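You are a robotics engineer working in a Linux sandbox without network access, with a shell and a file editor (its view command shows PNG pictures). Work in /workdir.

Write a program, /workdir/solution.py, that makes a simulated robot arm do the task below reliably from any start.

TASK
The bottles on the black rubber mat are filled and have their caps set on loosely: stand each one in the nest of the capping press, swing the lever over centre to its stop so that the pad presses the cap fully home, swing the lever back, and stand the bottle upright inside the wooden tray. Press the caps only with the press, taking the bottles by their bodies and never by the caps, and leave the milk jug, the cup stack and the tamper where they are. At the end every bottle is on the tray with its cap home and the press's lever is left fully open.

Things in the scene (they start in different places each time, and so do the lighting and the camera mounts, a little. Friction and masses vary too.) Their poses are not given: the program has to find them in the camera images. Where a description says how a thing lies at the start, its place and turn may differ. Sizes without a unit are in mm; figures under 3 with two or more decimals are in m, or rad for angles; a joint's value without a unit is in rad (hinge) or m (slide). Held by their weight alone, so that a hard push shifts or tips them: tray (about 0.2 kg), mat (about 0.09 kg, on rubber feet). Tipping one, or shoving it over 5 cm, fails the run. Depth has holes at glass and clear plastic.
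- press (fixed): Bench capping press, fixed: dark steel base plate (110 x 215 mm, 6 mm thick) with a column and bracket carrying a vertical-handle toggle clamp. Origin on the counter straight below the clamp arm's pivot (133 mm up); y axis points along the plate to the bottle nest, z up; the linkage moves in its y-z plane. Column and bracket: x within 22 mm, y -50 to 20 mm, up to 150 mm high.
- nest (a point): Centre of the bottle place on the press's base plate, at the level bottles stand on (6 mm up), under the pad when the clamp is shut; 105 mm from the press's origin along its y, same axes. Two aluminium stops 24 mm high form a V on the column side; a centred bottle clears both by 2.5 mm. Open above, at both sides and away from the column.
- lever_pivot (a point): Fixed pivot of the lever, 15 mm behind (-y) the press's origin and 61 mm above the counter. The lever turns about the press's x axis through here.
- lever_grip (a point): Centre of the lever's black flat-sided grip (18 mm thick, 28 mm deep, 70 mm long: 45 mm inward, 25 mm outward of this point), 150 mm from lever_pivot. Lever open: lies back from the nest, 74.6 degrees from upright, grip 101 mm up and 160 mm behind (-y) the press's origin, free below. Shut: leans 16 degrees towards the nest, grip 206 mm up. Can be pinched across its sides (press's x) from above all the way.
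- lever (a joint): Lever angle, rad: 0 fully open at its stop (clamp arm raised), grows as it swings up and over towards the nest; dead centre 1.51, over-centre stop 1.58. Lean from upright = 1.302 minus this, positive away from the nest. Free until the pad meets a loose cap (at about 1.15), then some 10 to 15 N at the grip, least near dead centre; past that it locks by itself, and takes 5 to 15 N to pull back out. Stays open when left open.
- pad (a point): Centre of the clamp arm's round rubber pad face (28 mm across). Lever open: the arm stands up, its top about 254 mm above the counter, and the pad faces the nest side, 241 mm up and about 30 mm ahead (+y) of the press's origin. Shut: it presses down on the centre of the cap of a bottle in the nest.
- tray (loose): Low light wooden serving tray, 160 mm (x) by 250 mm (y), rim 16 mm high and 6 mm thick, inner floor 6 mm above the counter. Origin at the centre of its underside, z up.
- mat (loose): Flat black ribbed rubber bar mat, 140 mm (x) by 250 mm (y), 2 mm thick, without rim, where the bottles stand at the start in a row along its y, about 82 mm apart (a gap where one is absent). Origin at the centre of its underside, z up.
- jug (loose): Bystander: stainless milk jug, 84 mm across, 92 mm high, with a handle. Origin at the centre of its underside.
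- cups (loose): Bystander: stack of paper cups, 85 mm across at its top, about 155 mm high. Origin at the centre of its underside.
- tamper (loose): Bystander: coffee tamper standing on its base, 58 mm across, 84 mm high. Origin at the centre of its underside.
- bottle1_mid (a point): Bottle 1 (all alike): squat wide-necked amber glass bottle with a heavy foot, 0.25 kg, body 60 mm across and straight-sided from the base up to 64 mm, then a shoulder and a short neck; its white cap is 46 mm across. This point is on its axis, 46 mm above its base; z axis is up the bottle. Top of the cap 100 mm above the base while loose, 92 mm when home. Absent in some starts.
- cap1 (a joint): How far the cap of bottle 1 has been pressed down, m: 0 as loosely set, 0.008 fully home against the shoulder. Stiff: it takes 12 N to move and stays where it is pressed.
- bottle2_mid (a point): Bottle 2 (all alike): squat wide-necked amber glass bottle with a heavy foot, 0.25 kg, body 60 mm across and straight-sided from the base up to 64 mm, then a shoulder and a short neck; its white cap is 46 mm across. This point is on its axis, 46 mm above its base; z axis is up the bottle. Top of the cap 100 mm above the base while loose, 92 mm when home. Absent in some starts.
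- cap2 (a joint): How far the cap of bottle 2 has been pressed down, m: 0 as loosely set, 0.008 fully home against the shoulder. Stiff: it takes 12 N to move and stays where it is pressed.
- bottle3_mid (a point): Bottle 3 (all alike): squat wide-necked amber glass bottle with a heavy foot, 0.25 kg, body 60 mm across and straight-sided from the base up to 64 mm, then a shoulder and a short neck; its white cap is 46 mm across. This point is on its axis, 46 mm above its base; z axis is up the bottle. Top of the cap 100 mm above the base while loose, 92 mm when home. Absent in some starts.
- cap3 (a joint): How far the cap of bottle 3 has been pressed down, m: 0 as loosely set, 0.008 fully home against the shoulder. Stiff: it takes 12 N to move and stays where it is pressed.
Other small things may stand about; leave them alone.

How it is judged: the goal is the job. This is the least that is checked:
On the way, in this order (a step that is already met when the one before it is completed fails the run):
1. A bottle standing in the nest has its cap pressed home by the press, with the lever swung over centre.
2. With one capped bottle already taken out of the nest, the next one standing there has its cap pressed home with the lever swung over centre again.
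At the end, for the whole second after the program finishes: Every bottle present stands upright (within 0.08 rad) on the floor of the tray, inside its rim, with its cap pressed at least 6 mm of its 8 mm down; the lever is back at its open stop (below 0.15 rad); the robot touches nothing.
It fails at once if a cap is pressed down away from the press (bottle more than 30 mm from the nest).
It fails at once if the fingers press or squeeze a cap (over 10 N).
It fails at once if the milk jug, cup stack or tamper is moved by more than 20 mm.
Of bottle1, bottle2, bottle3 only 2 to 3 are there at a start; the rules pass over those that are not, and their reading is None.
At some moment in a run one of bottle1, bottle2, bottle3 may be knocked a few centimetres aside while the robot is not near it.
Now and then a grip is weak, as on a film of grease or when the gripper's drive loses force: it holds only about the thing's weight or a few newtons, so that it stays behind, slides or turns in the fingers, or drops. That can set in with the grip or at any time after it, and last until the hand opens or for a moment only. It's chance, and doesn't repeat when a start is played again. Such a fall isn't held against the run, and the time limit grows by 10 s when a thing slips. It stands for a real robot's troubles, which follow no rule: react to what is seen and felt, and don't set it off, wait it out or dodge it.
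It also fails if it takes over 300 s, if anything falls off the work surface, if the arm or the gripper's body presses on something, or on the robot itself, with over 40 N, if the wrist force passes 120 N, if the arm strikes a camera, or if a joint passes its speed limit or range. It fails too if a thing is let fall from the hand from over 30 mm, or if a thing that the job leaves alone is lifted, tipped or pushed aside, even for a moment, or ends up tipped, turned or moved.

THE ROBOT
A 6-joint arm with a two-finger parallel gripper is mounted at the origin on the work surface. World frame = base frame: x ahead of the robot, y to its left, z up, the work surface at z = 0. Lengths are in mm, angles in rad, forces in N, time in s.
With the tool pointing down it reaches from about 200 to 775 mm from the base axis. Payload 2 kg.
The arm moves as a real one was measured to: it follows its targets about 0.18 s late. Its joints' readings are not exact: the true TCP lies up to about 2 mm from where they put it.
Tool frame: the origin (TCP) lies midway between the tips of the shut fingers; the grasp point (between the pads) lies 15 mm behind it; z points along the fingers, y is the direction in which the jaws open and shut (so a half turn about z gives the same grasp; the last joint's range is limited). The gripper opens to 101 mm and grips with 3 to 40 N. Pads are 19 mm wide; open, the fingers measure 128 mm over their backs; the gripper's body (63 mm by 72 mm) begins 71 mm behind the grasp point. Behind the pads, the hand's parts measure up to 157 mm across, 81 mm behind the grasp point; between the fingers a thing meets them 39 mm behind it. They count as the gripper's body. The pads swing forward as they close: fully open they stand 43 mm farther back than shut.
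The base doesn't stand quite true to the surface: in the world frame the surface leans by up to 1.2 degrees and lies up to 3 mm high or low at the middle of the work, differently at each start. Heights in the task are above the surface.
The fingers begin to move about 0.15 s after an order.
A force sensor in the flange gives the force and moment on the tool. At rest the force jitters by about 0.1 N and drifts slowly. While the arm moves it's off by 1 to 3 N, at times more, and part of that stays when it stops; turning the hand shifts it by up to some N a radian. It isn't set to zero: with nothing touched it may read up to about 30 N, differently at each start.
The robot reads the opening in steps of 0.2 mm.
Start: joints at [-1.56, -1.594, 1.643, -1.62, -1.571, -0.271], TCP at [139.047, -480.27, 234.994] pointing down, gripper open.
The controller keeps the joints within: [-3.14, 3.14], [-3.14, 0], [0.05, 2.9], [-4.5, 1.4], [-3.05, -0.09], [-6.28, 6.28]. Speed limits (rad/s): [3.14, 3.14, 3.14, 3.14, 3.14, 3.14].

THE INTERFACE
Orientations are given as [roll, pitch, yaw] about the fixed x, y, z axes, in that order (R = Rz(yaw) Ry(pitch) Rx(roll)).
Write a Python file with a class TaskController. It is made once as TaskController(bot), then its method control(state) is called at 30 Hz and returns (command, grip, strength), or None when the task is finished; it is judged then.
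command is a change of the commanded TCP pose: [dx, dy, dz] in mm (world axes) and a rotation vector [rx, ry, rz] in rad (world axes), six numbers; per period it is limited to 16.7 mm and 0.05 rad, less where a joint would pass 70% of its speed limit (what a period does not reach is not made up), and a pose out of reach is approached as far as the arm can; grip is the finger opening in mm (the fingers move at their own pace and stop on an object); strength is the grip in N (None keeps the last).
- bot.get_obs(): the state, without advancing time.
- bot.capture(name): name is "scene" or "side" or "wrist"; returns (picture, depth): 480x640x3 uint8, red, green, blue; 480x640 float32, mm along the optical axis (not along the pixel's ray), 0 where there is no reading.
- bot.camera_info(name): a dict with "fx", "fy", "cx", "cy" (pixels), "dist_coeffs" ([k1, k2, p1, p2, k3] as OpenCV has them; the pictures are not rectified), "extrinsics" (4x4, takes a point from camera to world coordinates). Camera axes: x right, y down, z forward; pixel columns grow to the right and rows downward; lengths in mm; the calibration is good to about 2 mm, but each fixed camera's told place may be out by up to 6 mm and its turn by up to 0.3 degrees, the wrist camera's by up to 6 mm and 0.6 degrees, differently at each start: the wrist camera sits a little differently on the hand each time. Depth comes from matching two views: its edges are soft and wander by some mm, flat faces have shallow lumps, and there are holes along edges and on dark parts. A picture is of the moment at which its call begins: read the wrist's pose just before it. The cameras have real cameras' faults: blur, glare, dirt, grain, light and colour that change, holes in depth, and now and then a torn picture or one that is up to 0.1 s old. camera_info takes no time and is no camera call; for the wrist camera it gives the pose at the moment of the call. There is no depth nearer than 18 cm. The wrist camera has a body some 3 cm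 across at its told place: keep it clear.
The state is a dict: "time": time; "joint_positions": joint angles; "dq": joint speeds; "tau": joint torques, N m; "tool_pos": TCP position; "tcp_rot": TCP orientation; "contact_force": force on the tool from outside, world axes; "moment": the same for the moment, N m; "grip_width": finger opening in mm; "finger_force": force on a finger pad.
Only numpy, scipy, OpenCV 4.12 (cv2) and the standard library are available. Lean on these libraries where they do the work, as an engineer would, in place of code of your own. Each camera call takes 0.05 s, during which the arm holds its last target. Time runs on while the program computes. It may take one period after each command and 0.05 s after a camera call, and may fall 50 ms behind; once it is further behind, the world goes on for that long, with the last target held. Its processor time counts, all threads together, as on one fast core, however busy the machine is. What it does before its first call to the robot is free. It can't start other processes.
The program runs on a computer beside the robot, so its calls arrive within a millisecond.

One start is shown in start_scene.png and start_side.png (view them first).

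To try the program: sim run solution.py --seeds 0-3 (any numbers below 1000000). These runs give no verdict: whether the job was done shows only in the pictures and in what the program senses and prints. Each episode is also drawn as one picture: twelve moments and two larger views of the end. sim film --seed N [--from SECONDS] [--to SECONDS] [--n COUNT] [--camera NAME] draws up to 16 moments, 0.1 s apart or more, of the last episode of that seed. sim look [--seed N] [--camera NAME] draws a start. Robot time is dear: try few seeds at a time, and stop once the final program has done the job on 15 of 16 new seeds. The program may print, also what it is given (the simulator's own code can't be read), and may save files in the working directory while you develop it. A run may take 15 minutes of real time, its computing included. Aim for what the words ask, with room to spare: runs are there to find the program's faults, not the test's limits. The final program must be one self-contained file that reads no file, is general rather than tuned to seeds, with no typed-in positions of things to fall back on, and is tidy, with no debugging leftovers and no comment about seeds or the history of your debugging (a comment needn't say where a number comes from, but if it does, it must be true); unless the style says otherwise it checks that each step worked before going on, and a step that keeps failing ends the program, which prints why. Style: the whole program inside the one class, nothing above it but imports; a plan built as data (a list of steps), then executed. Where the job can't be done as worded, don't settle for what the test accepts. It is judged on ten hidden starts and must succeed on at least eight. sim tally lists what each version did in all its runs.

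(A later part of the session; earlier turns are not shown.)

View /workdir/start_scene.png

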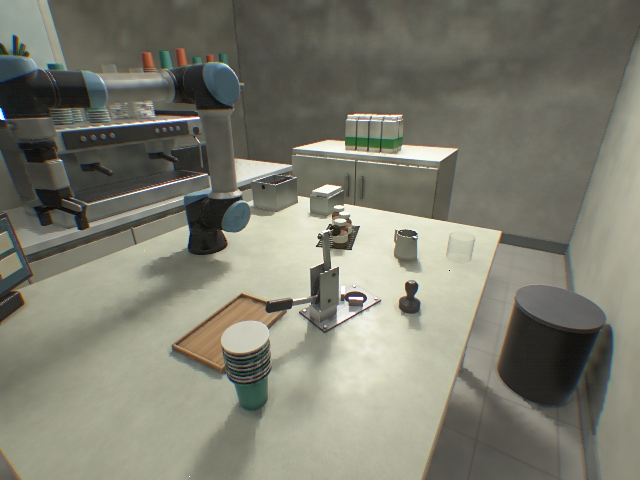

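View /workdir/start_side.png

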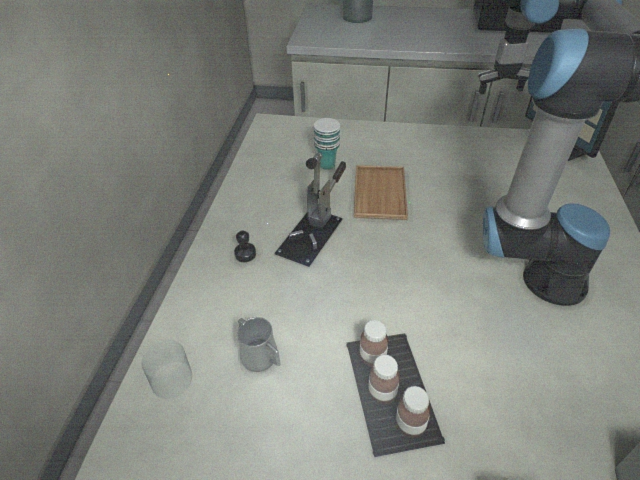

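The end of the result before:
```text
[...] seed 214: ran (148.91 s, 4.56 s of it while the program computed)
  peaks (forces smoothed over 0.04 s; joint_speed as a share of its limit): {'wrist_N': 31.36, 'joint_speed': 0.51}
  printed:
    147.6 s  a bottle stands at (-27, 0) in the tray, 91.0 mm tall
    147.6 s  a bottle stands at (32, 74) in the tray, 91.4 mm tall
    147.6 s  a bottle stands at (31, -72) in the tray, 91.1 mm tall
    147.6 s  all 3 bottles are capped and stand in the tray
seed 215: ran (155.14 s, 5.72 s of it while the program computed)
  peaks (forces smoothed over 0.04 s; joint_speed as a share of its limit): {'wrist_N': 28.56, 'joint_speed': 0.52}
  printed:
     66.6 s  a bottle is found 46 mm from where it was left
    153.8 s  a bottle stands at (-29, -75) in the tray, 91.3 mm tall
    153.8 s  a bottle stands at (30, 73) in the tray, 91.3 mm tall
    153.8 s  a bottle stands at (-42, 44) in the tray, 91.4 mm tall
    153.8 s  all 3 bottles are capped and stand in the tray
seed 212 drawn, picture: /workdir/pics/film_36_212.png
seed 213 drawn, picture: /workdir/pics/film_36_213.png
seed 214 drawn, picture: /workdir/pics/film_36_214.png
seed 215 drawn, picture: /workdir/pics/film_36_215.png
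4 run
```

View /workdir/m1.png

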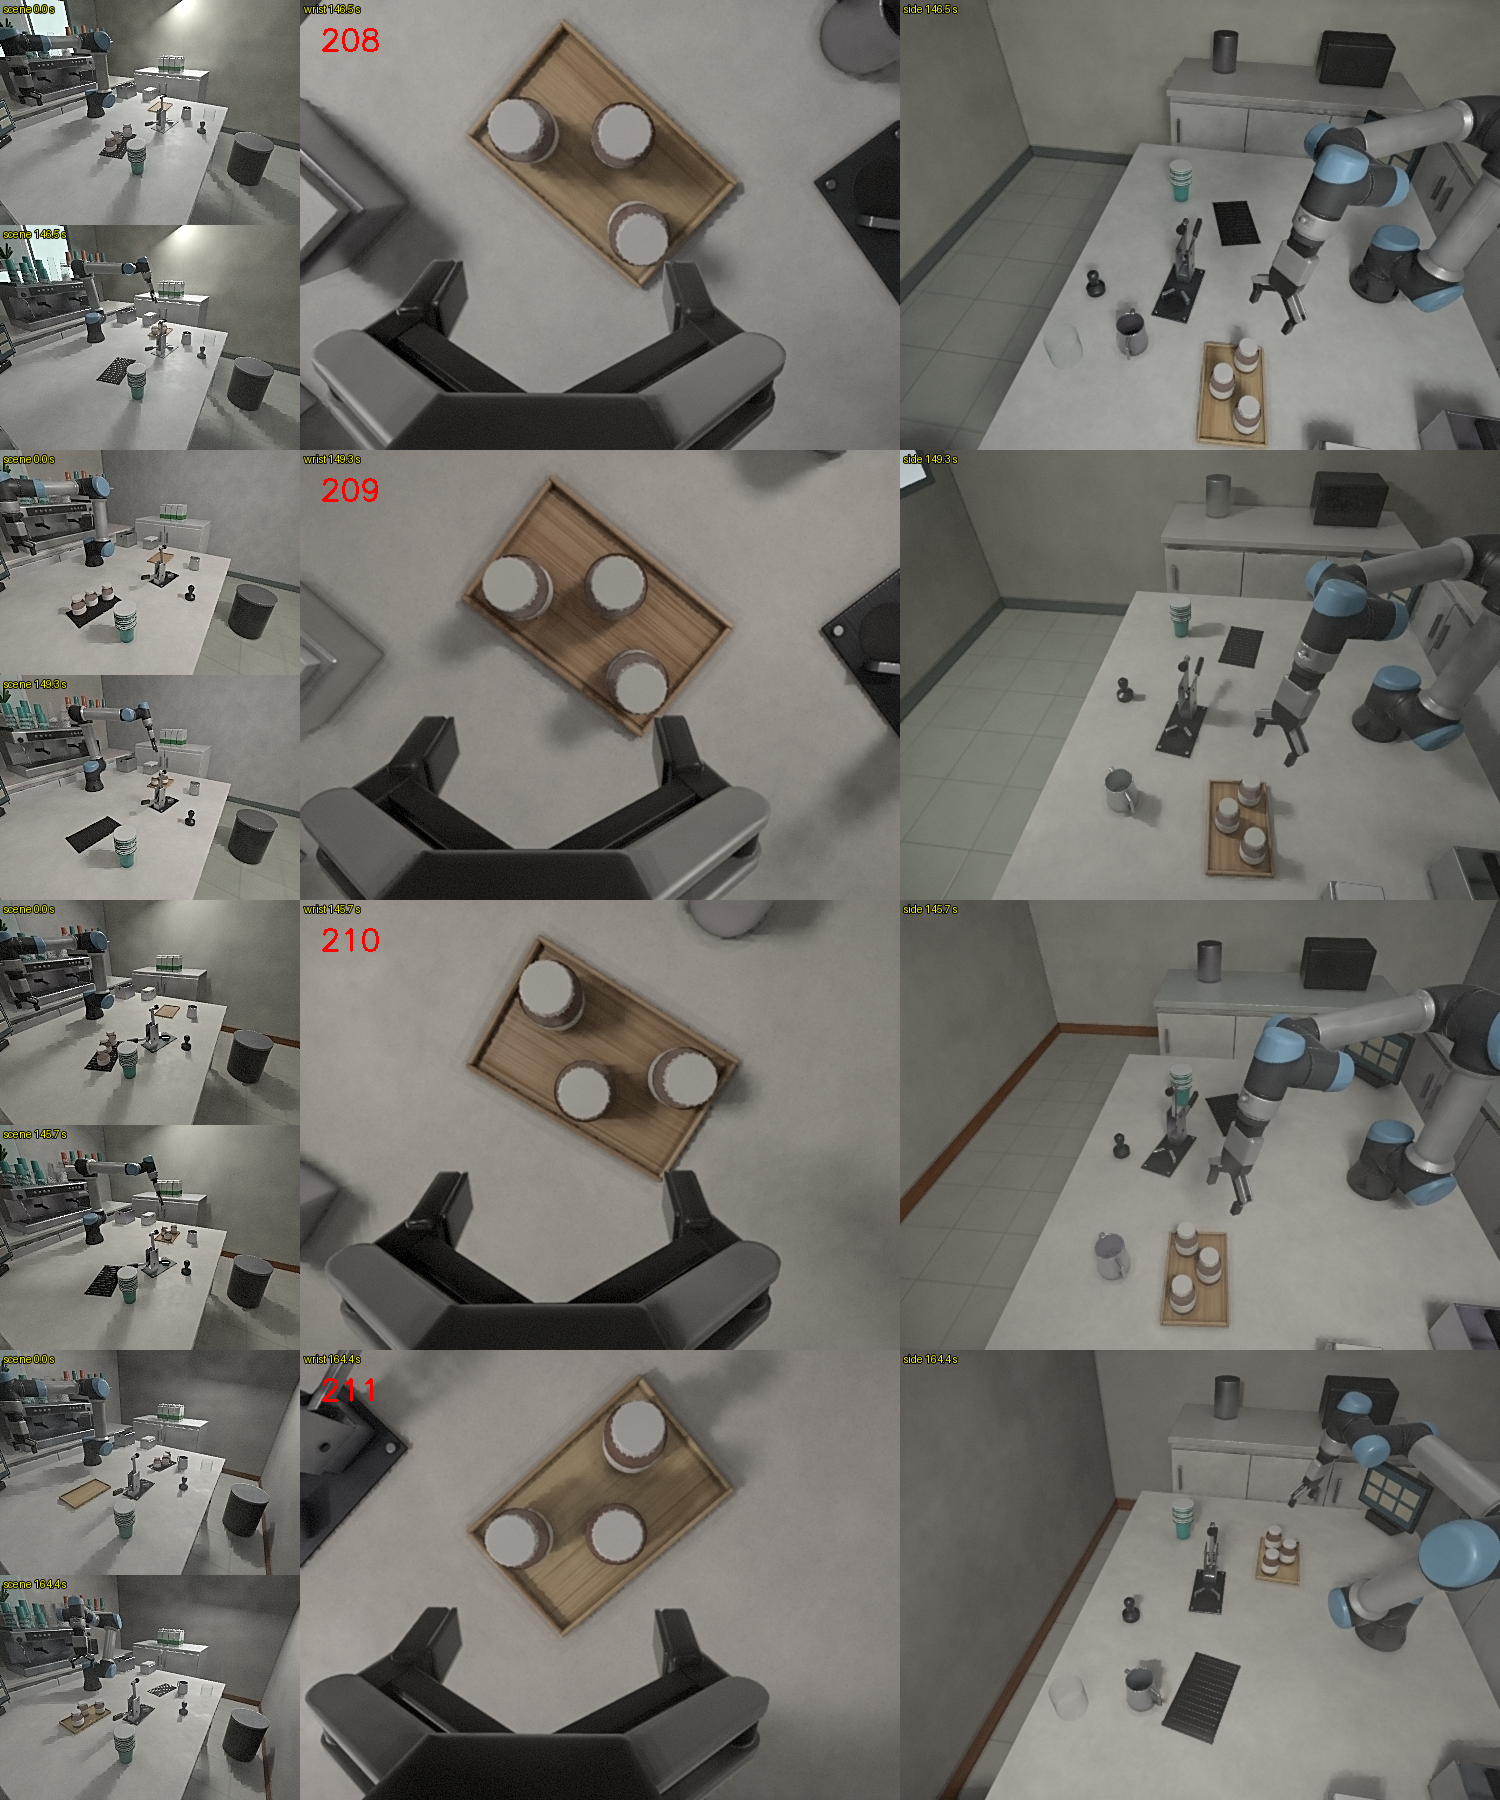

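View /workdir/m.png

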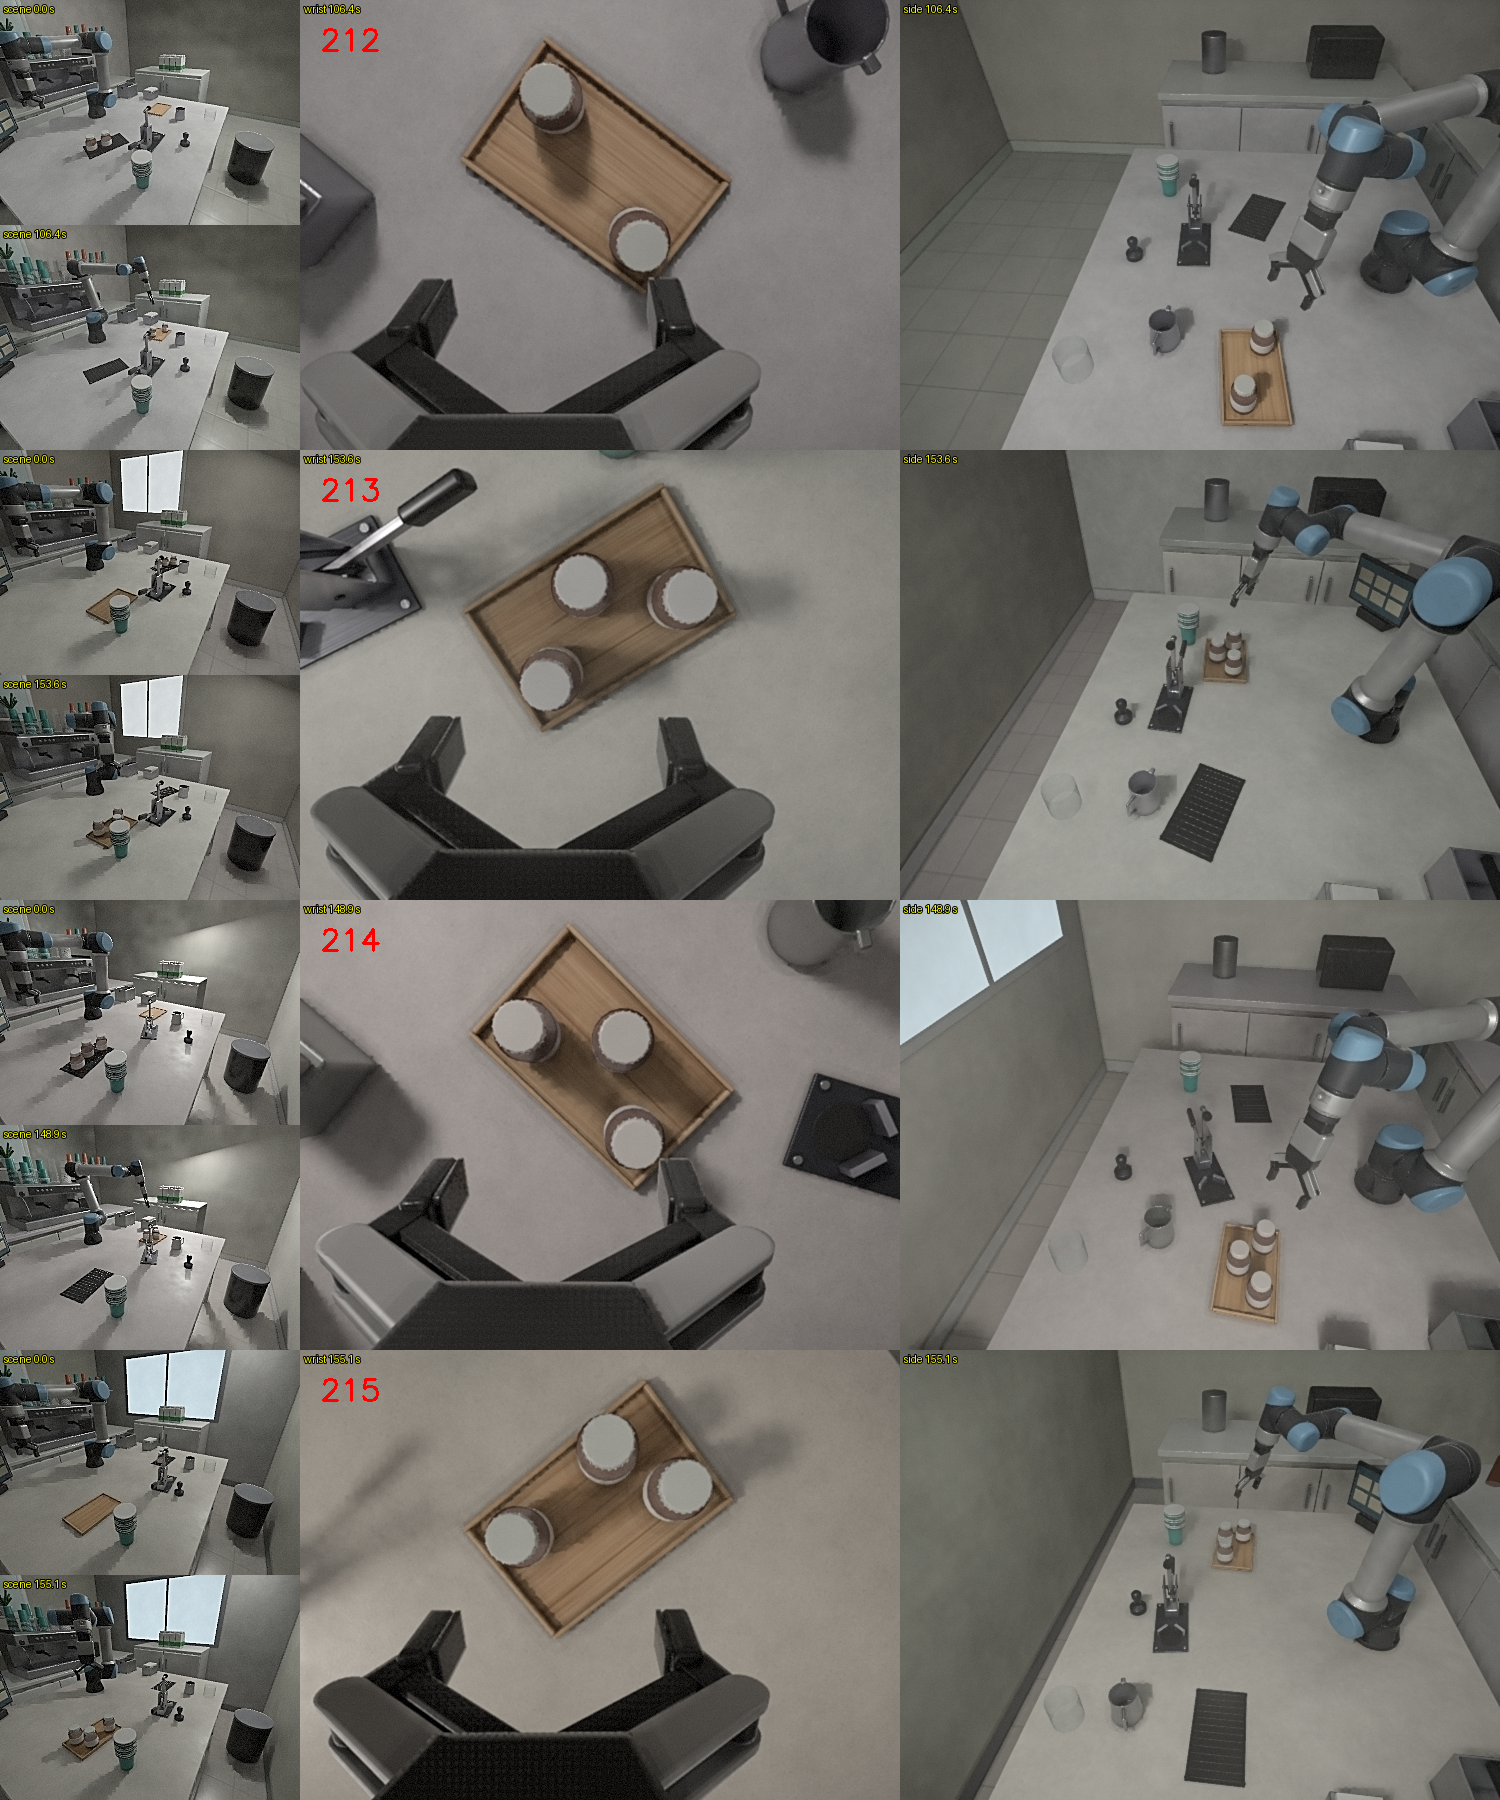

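```bash
cd /workdir; i=0; for a in "205 136.5 140" "211 71 74.5" "213 90.8 94.3"; do set -- $a; i=$((i+1)); sim film --seed $1 --from $2 --to $3 --n 8 --camera wrist >/dev/null; cp $(ls -t pics/part* | head -1) s$i.png; done; python3 -c "
import cv2,numpy as np
cv2.imwrite('m.png',np.vstack([cv2.imread(f's{i}.png') for i in (1,2,3)]))"; sim tally | tail -30; md5sum solution.py; grep -n -i 'seed\|debug\|log\b\|open(' solution.py
```

View /workdir/m.png

```text
version 1, probe0.py: 1 runs, on seeds 0; peak wrist force 0 N, highest fall 0 mm, largest shift of a thing to be left alone 0 mm
version 2, probe1.py: 1 runs, on seeds 0; peak wrist force 1 N, highest fall 0 mm, largest shift of a thing to be left alone 0 mm
version 3, probe2.py: 4 runs, on seeds 3-6; peak wrist force 2 N, highest fall 0 mm, largest shift of a thing to be left alone 0 mm
version 4, dev.py: 1 runs, on seeds 0; peak wrist force 27 N, highest fall 0 mm, largest shift of a thing to be left alone 0 mm
version 5, dev.py: 2 runs, on seeds 0-1; peak wrist force 27 N, highest fall 1 mm, largest shift of a thing to be left alone 1 mm
version 6, dev.py: 1 runs, on seeds 1; peak wrist force 28 N, highest fall 0 mm, largest shift of a thing to be left alone 1 mm
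version 7, probe3.py: 1 runs, on seeds 1; peak wrist force 0 N, highest fall 0 mm, largest shift of a thing to be left alone 0 mm
version 8, dev.py: 4 runs, on seeds 2-5; peak wrist force 32 N, highest fall 0 mm, largest shift of a thing to be left alone 2 mm
version 9, solution.py: 4 runs, on seeds 100-103; peak wrist force 36 N, highest fall 0 mm, largest shift of a thing to be left alone 6 mm
version 10, dev.py: 1 runs, on seeds 103; peak wrist force 36 N, highest fall 5 mm, largest shift of a thing to be left alone 1 mm
version 11, solution.py as it stands: 16 runs, on seeds 200-215; peak wrist force 37 N, highest fall 0 mm, largest shift of a thing to be left alone 14 mm
b758b2d86591c2465b1499a821131351  solution.py
674:        return pixels[:, np.argmax(np.log(4.0 + cv2.absdiff(inner, outer).max(axis=2)).sum(axis=1))]
```

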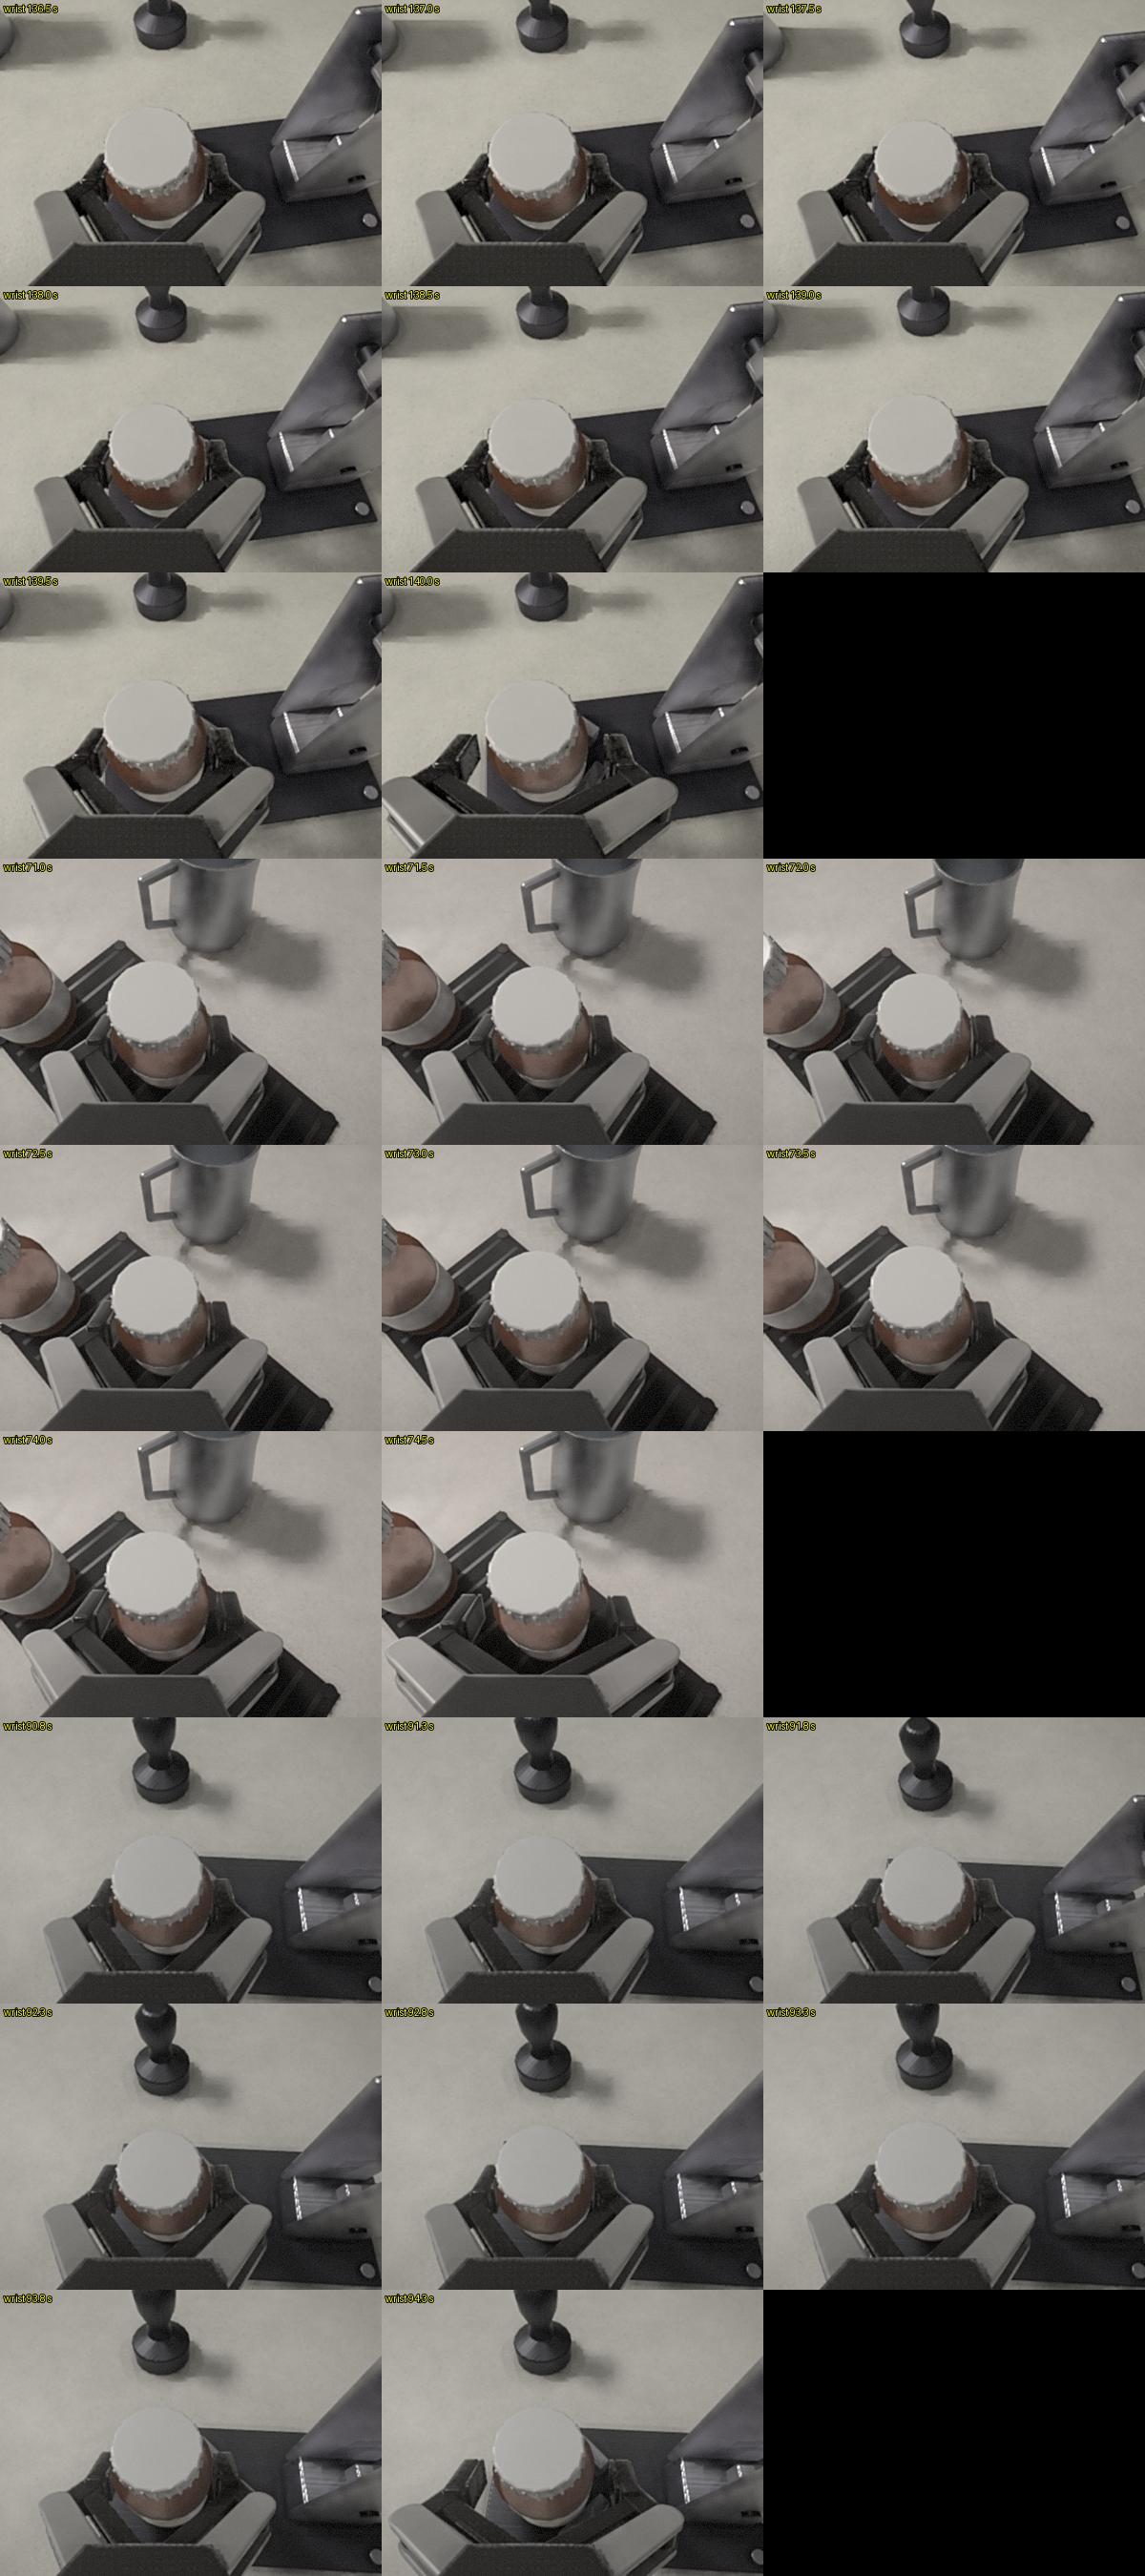

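```bash
cd /workdir; mkdir -p cmp; for s in $(seq 200 215); do T=$(cat o1.txt o2.txt o3.txt o4.txt | grep "seed $s: ran" | sed 's/.*ran (\([0-9.]*\) s.*/\1/'); f=$(sim film --seed $s --from 0 --to $T --n 2 --camera side | sed 's/picture: //'); cp $f cmp/$s.png; done; python3 - <<'E'
import cv2,numpy as np
out=[]
for s in range(200,216):
    im=cv2.imread(f'cmp/{s}.png');w=im.shape[1]//2;a,b=(cv2.cvtColor(x,6).astype(np.float32) for x in (im[:,:w],im[:,w:2*w]))
    b*=np.median(a[150:400,200:450])/np.median(b[150:400,200:450])
    o=np.clip(np.dstack([a,a,b])*1.3,0,255).astype(np.uint8)[100:450,130:450];o=cv2.resize(o,None,fx=1.5,fy=1.5,interpolation=cv2.INTER_CUBIC);cv2.putText(o,str(s),(5,25),0,.8,(0,255,255),2);out.append(o)
print(im.shape)
for k in (0,1): cv2.imwrite(f'm{k+1}.png',np.vstack([np.hstack(out[8*k+j:8*k+j+4]) for j in (0,4)]))
E
```

View /workdir/m1.png

View /workdir/m2.png

```text
(450, 1200, 3)
```

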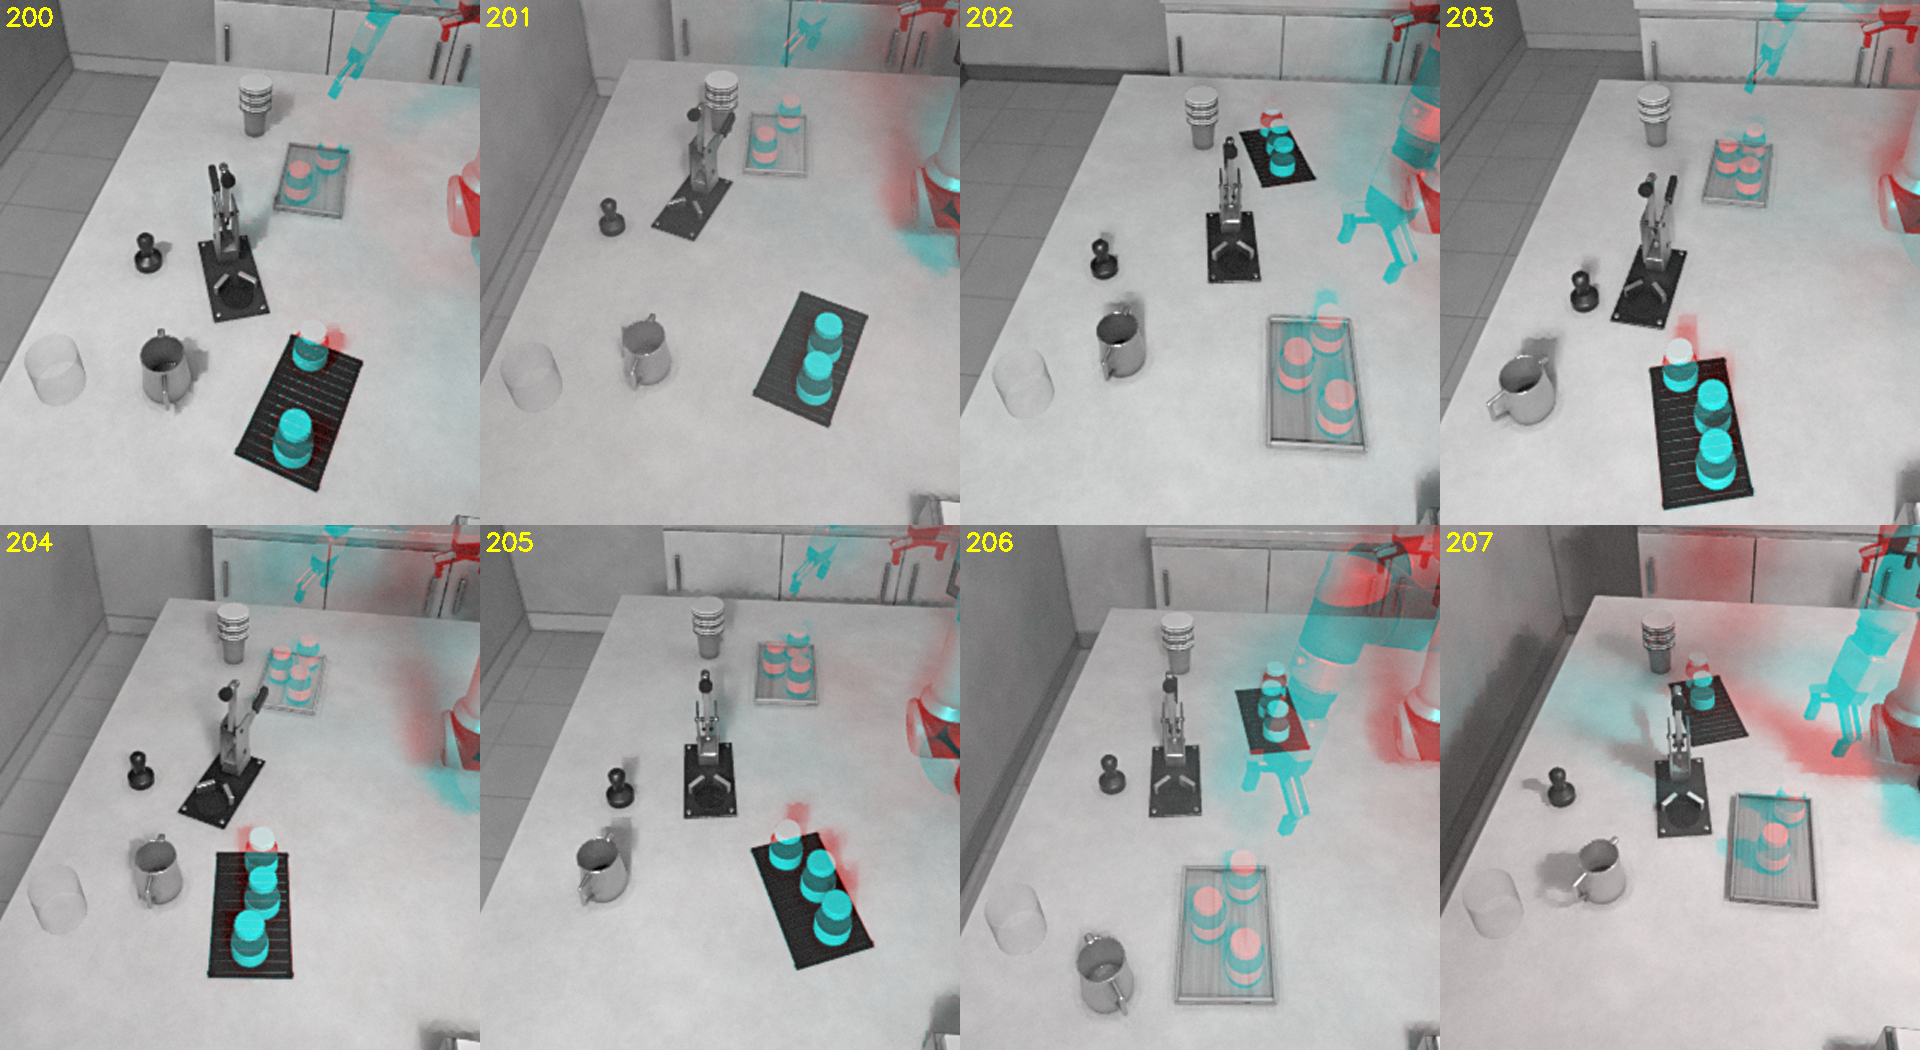

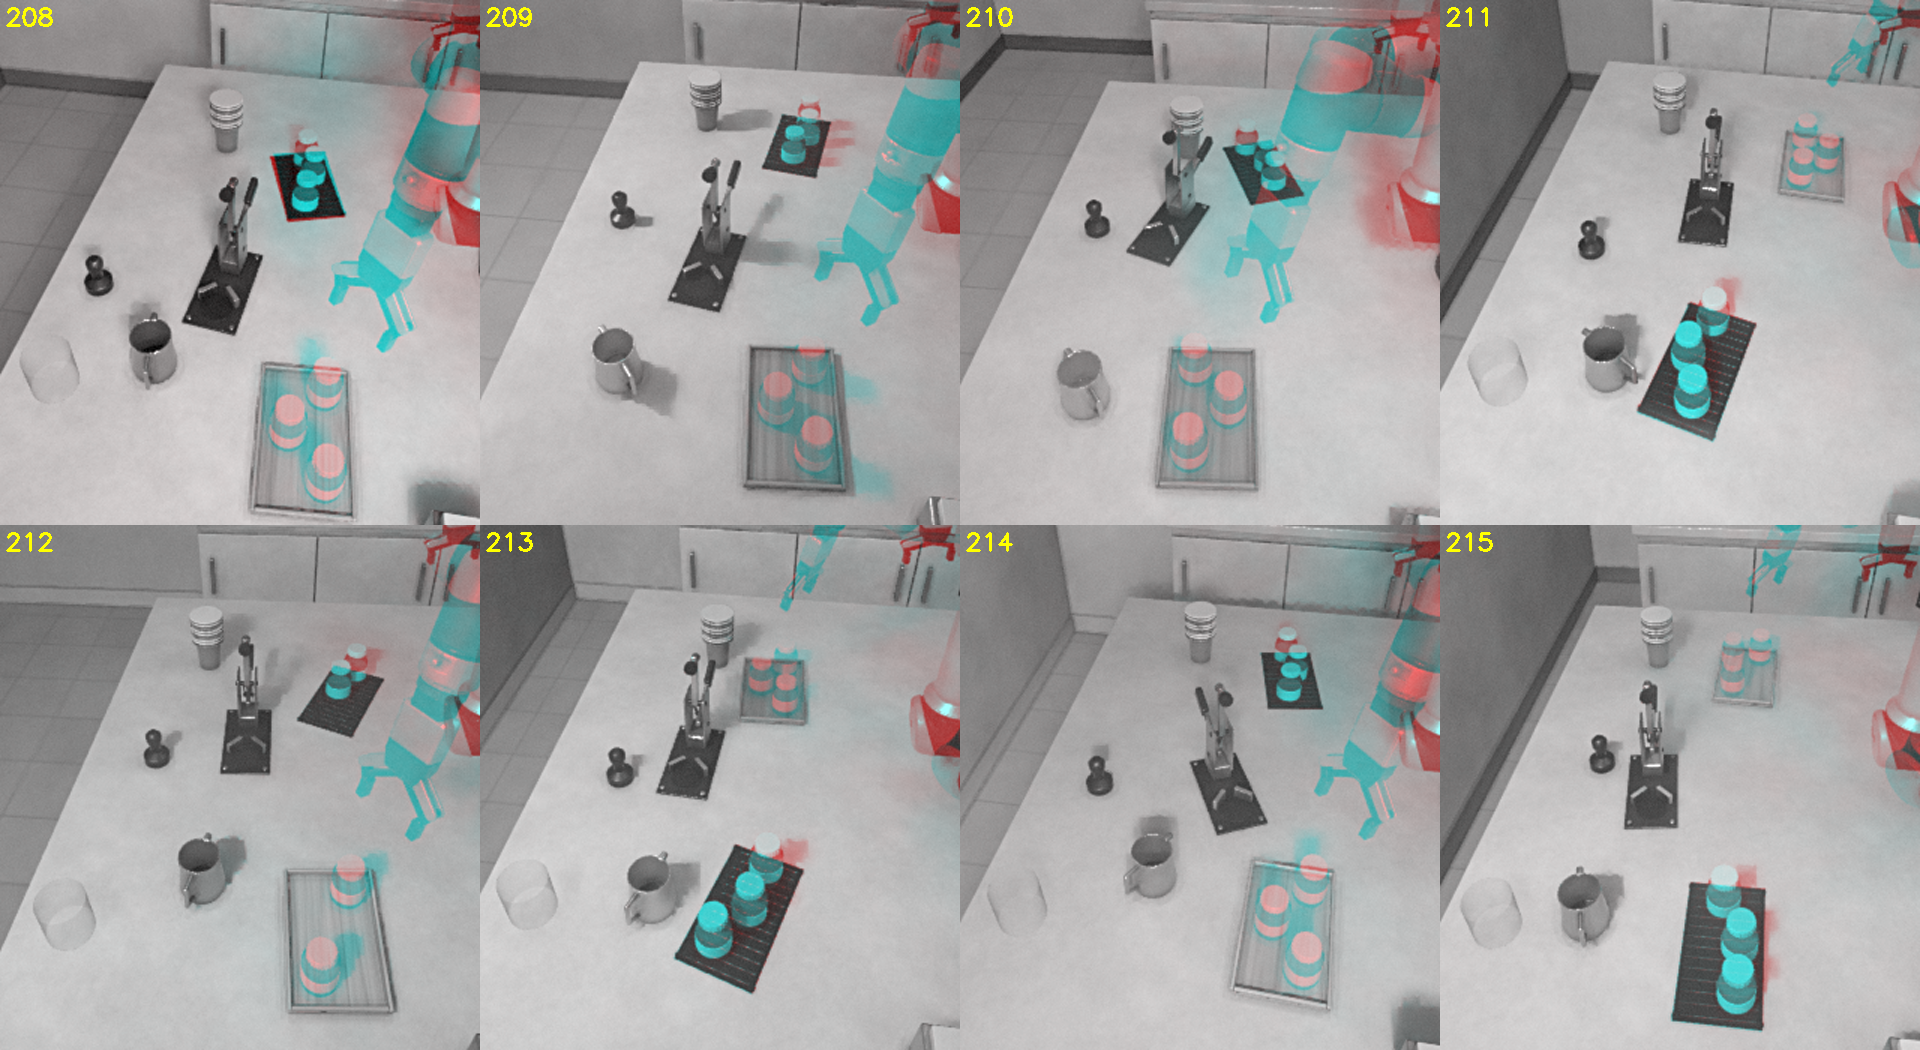

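```bash
cd /workdir; f=$(sim film --seed 208 --from 0 --to 144 --n 16 --camera side | sed 's/picture: //'); cp $f a.png; f=$(sim film --seed 208 --from 28 --to 46 --n 4 --camera side | sed 's/picture: //'); cp $f b.png; python3 - <<'E'
import cv2,numpy as np
b=cv2.imread('b.png');T=[b[y:y+450,x:x+600] for y in (0,450) for x in (0,600)];ref=cv2.imread('cmp/208.png');out=[]
for base in (ref[:,:600],ref[:,600:]):
    a=cv2.cvtColor(base,6).astype(np.float32);row=[]
    for t in T:
        g=cv2.cvtColor(t,6).astype(np.float32);g*=np.median(a[150:400,200:450])/np.median(g[150:400,200:450])
        row.append(cv2.resize(np.clip(np.dstack([a,a,g])*1.3,0,255).astype(np.uint8)[150:290,260:400],None,fx=3,fy=3,interpolation=2))
    out.append(np.hstack(row))
cv2.imwrite('m.png',np.vstack(out))
E
```

View /workdir/m.png

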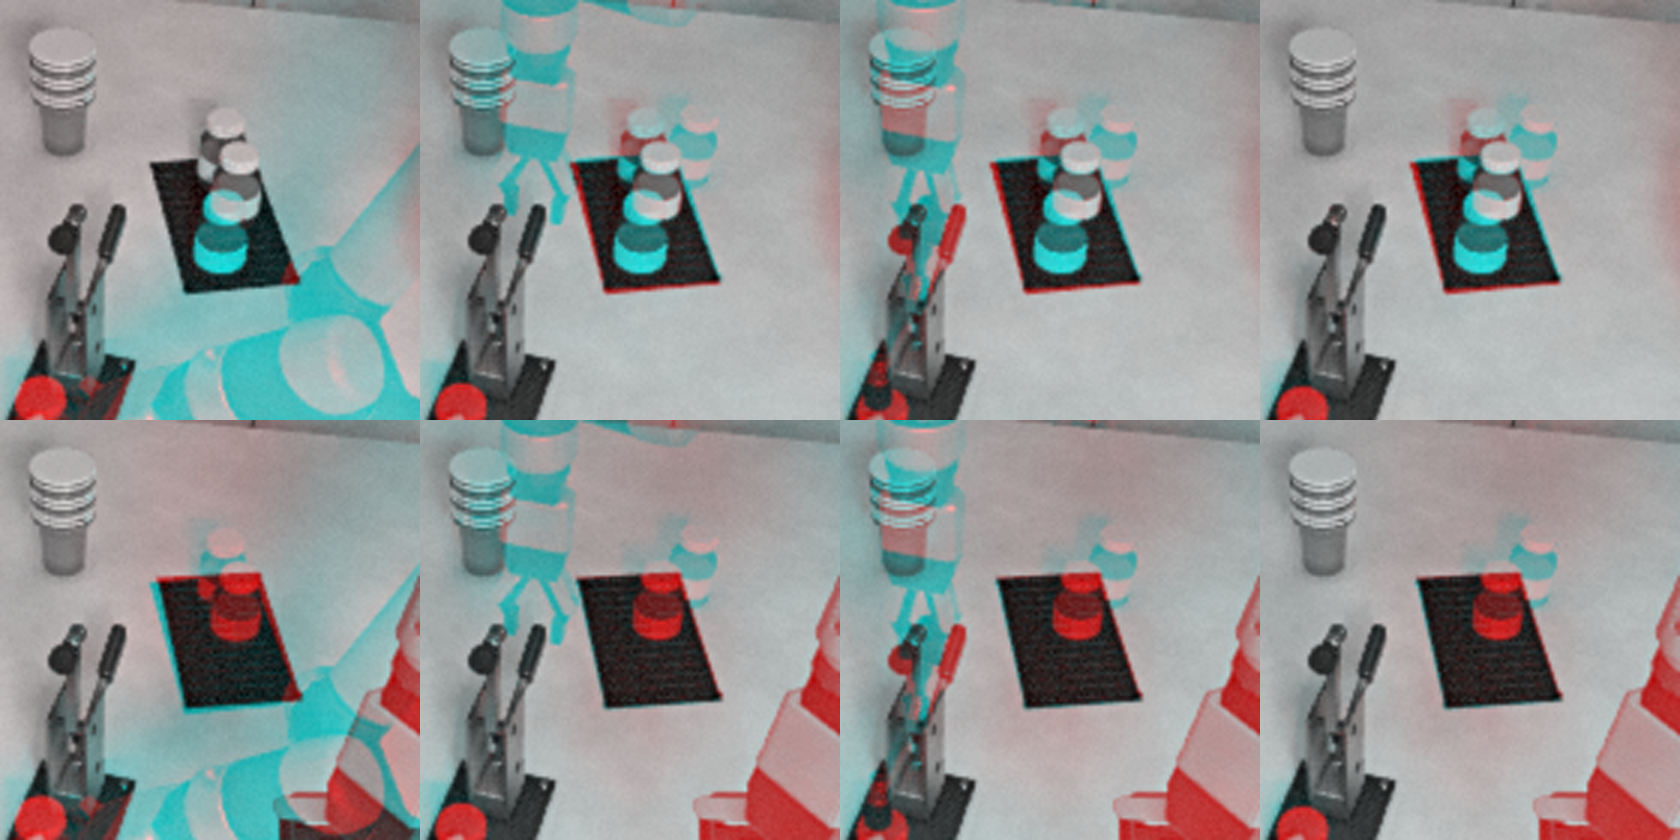

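```bash
cd /workdir; f=$(sim film --seed 208 --from 28.5 --to 34 --n 12 --camera scene | sed 's/picture: //'); cp $f m.png
```

View /workdir/m.png

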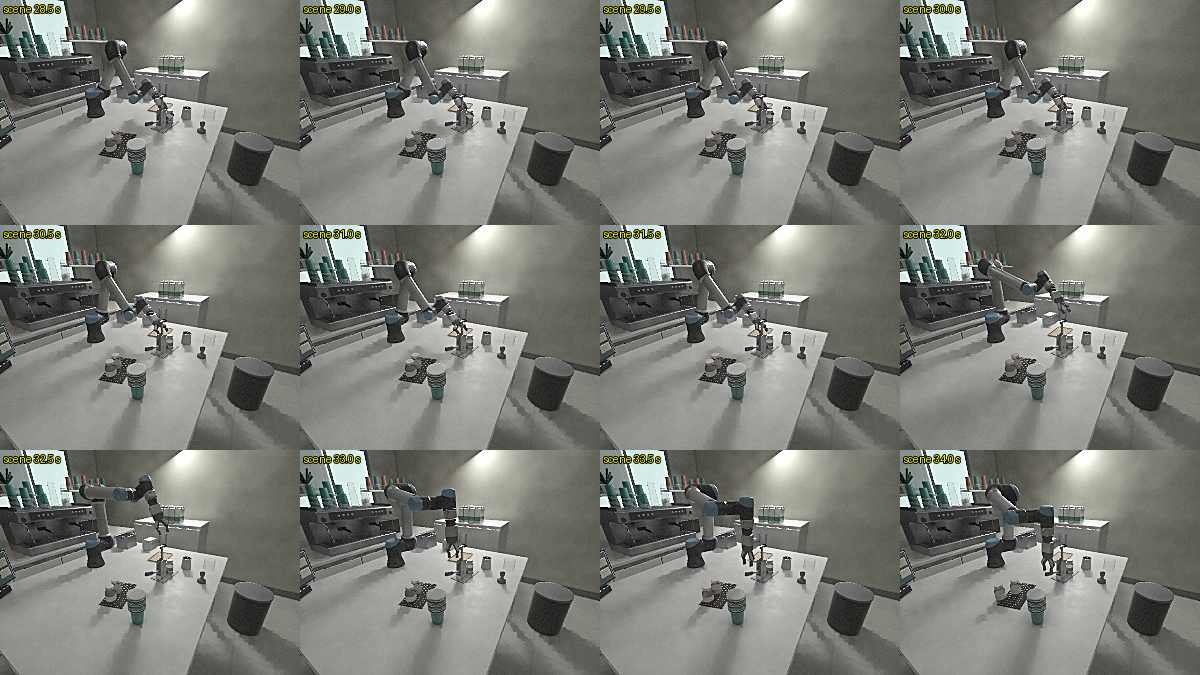

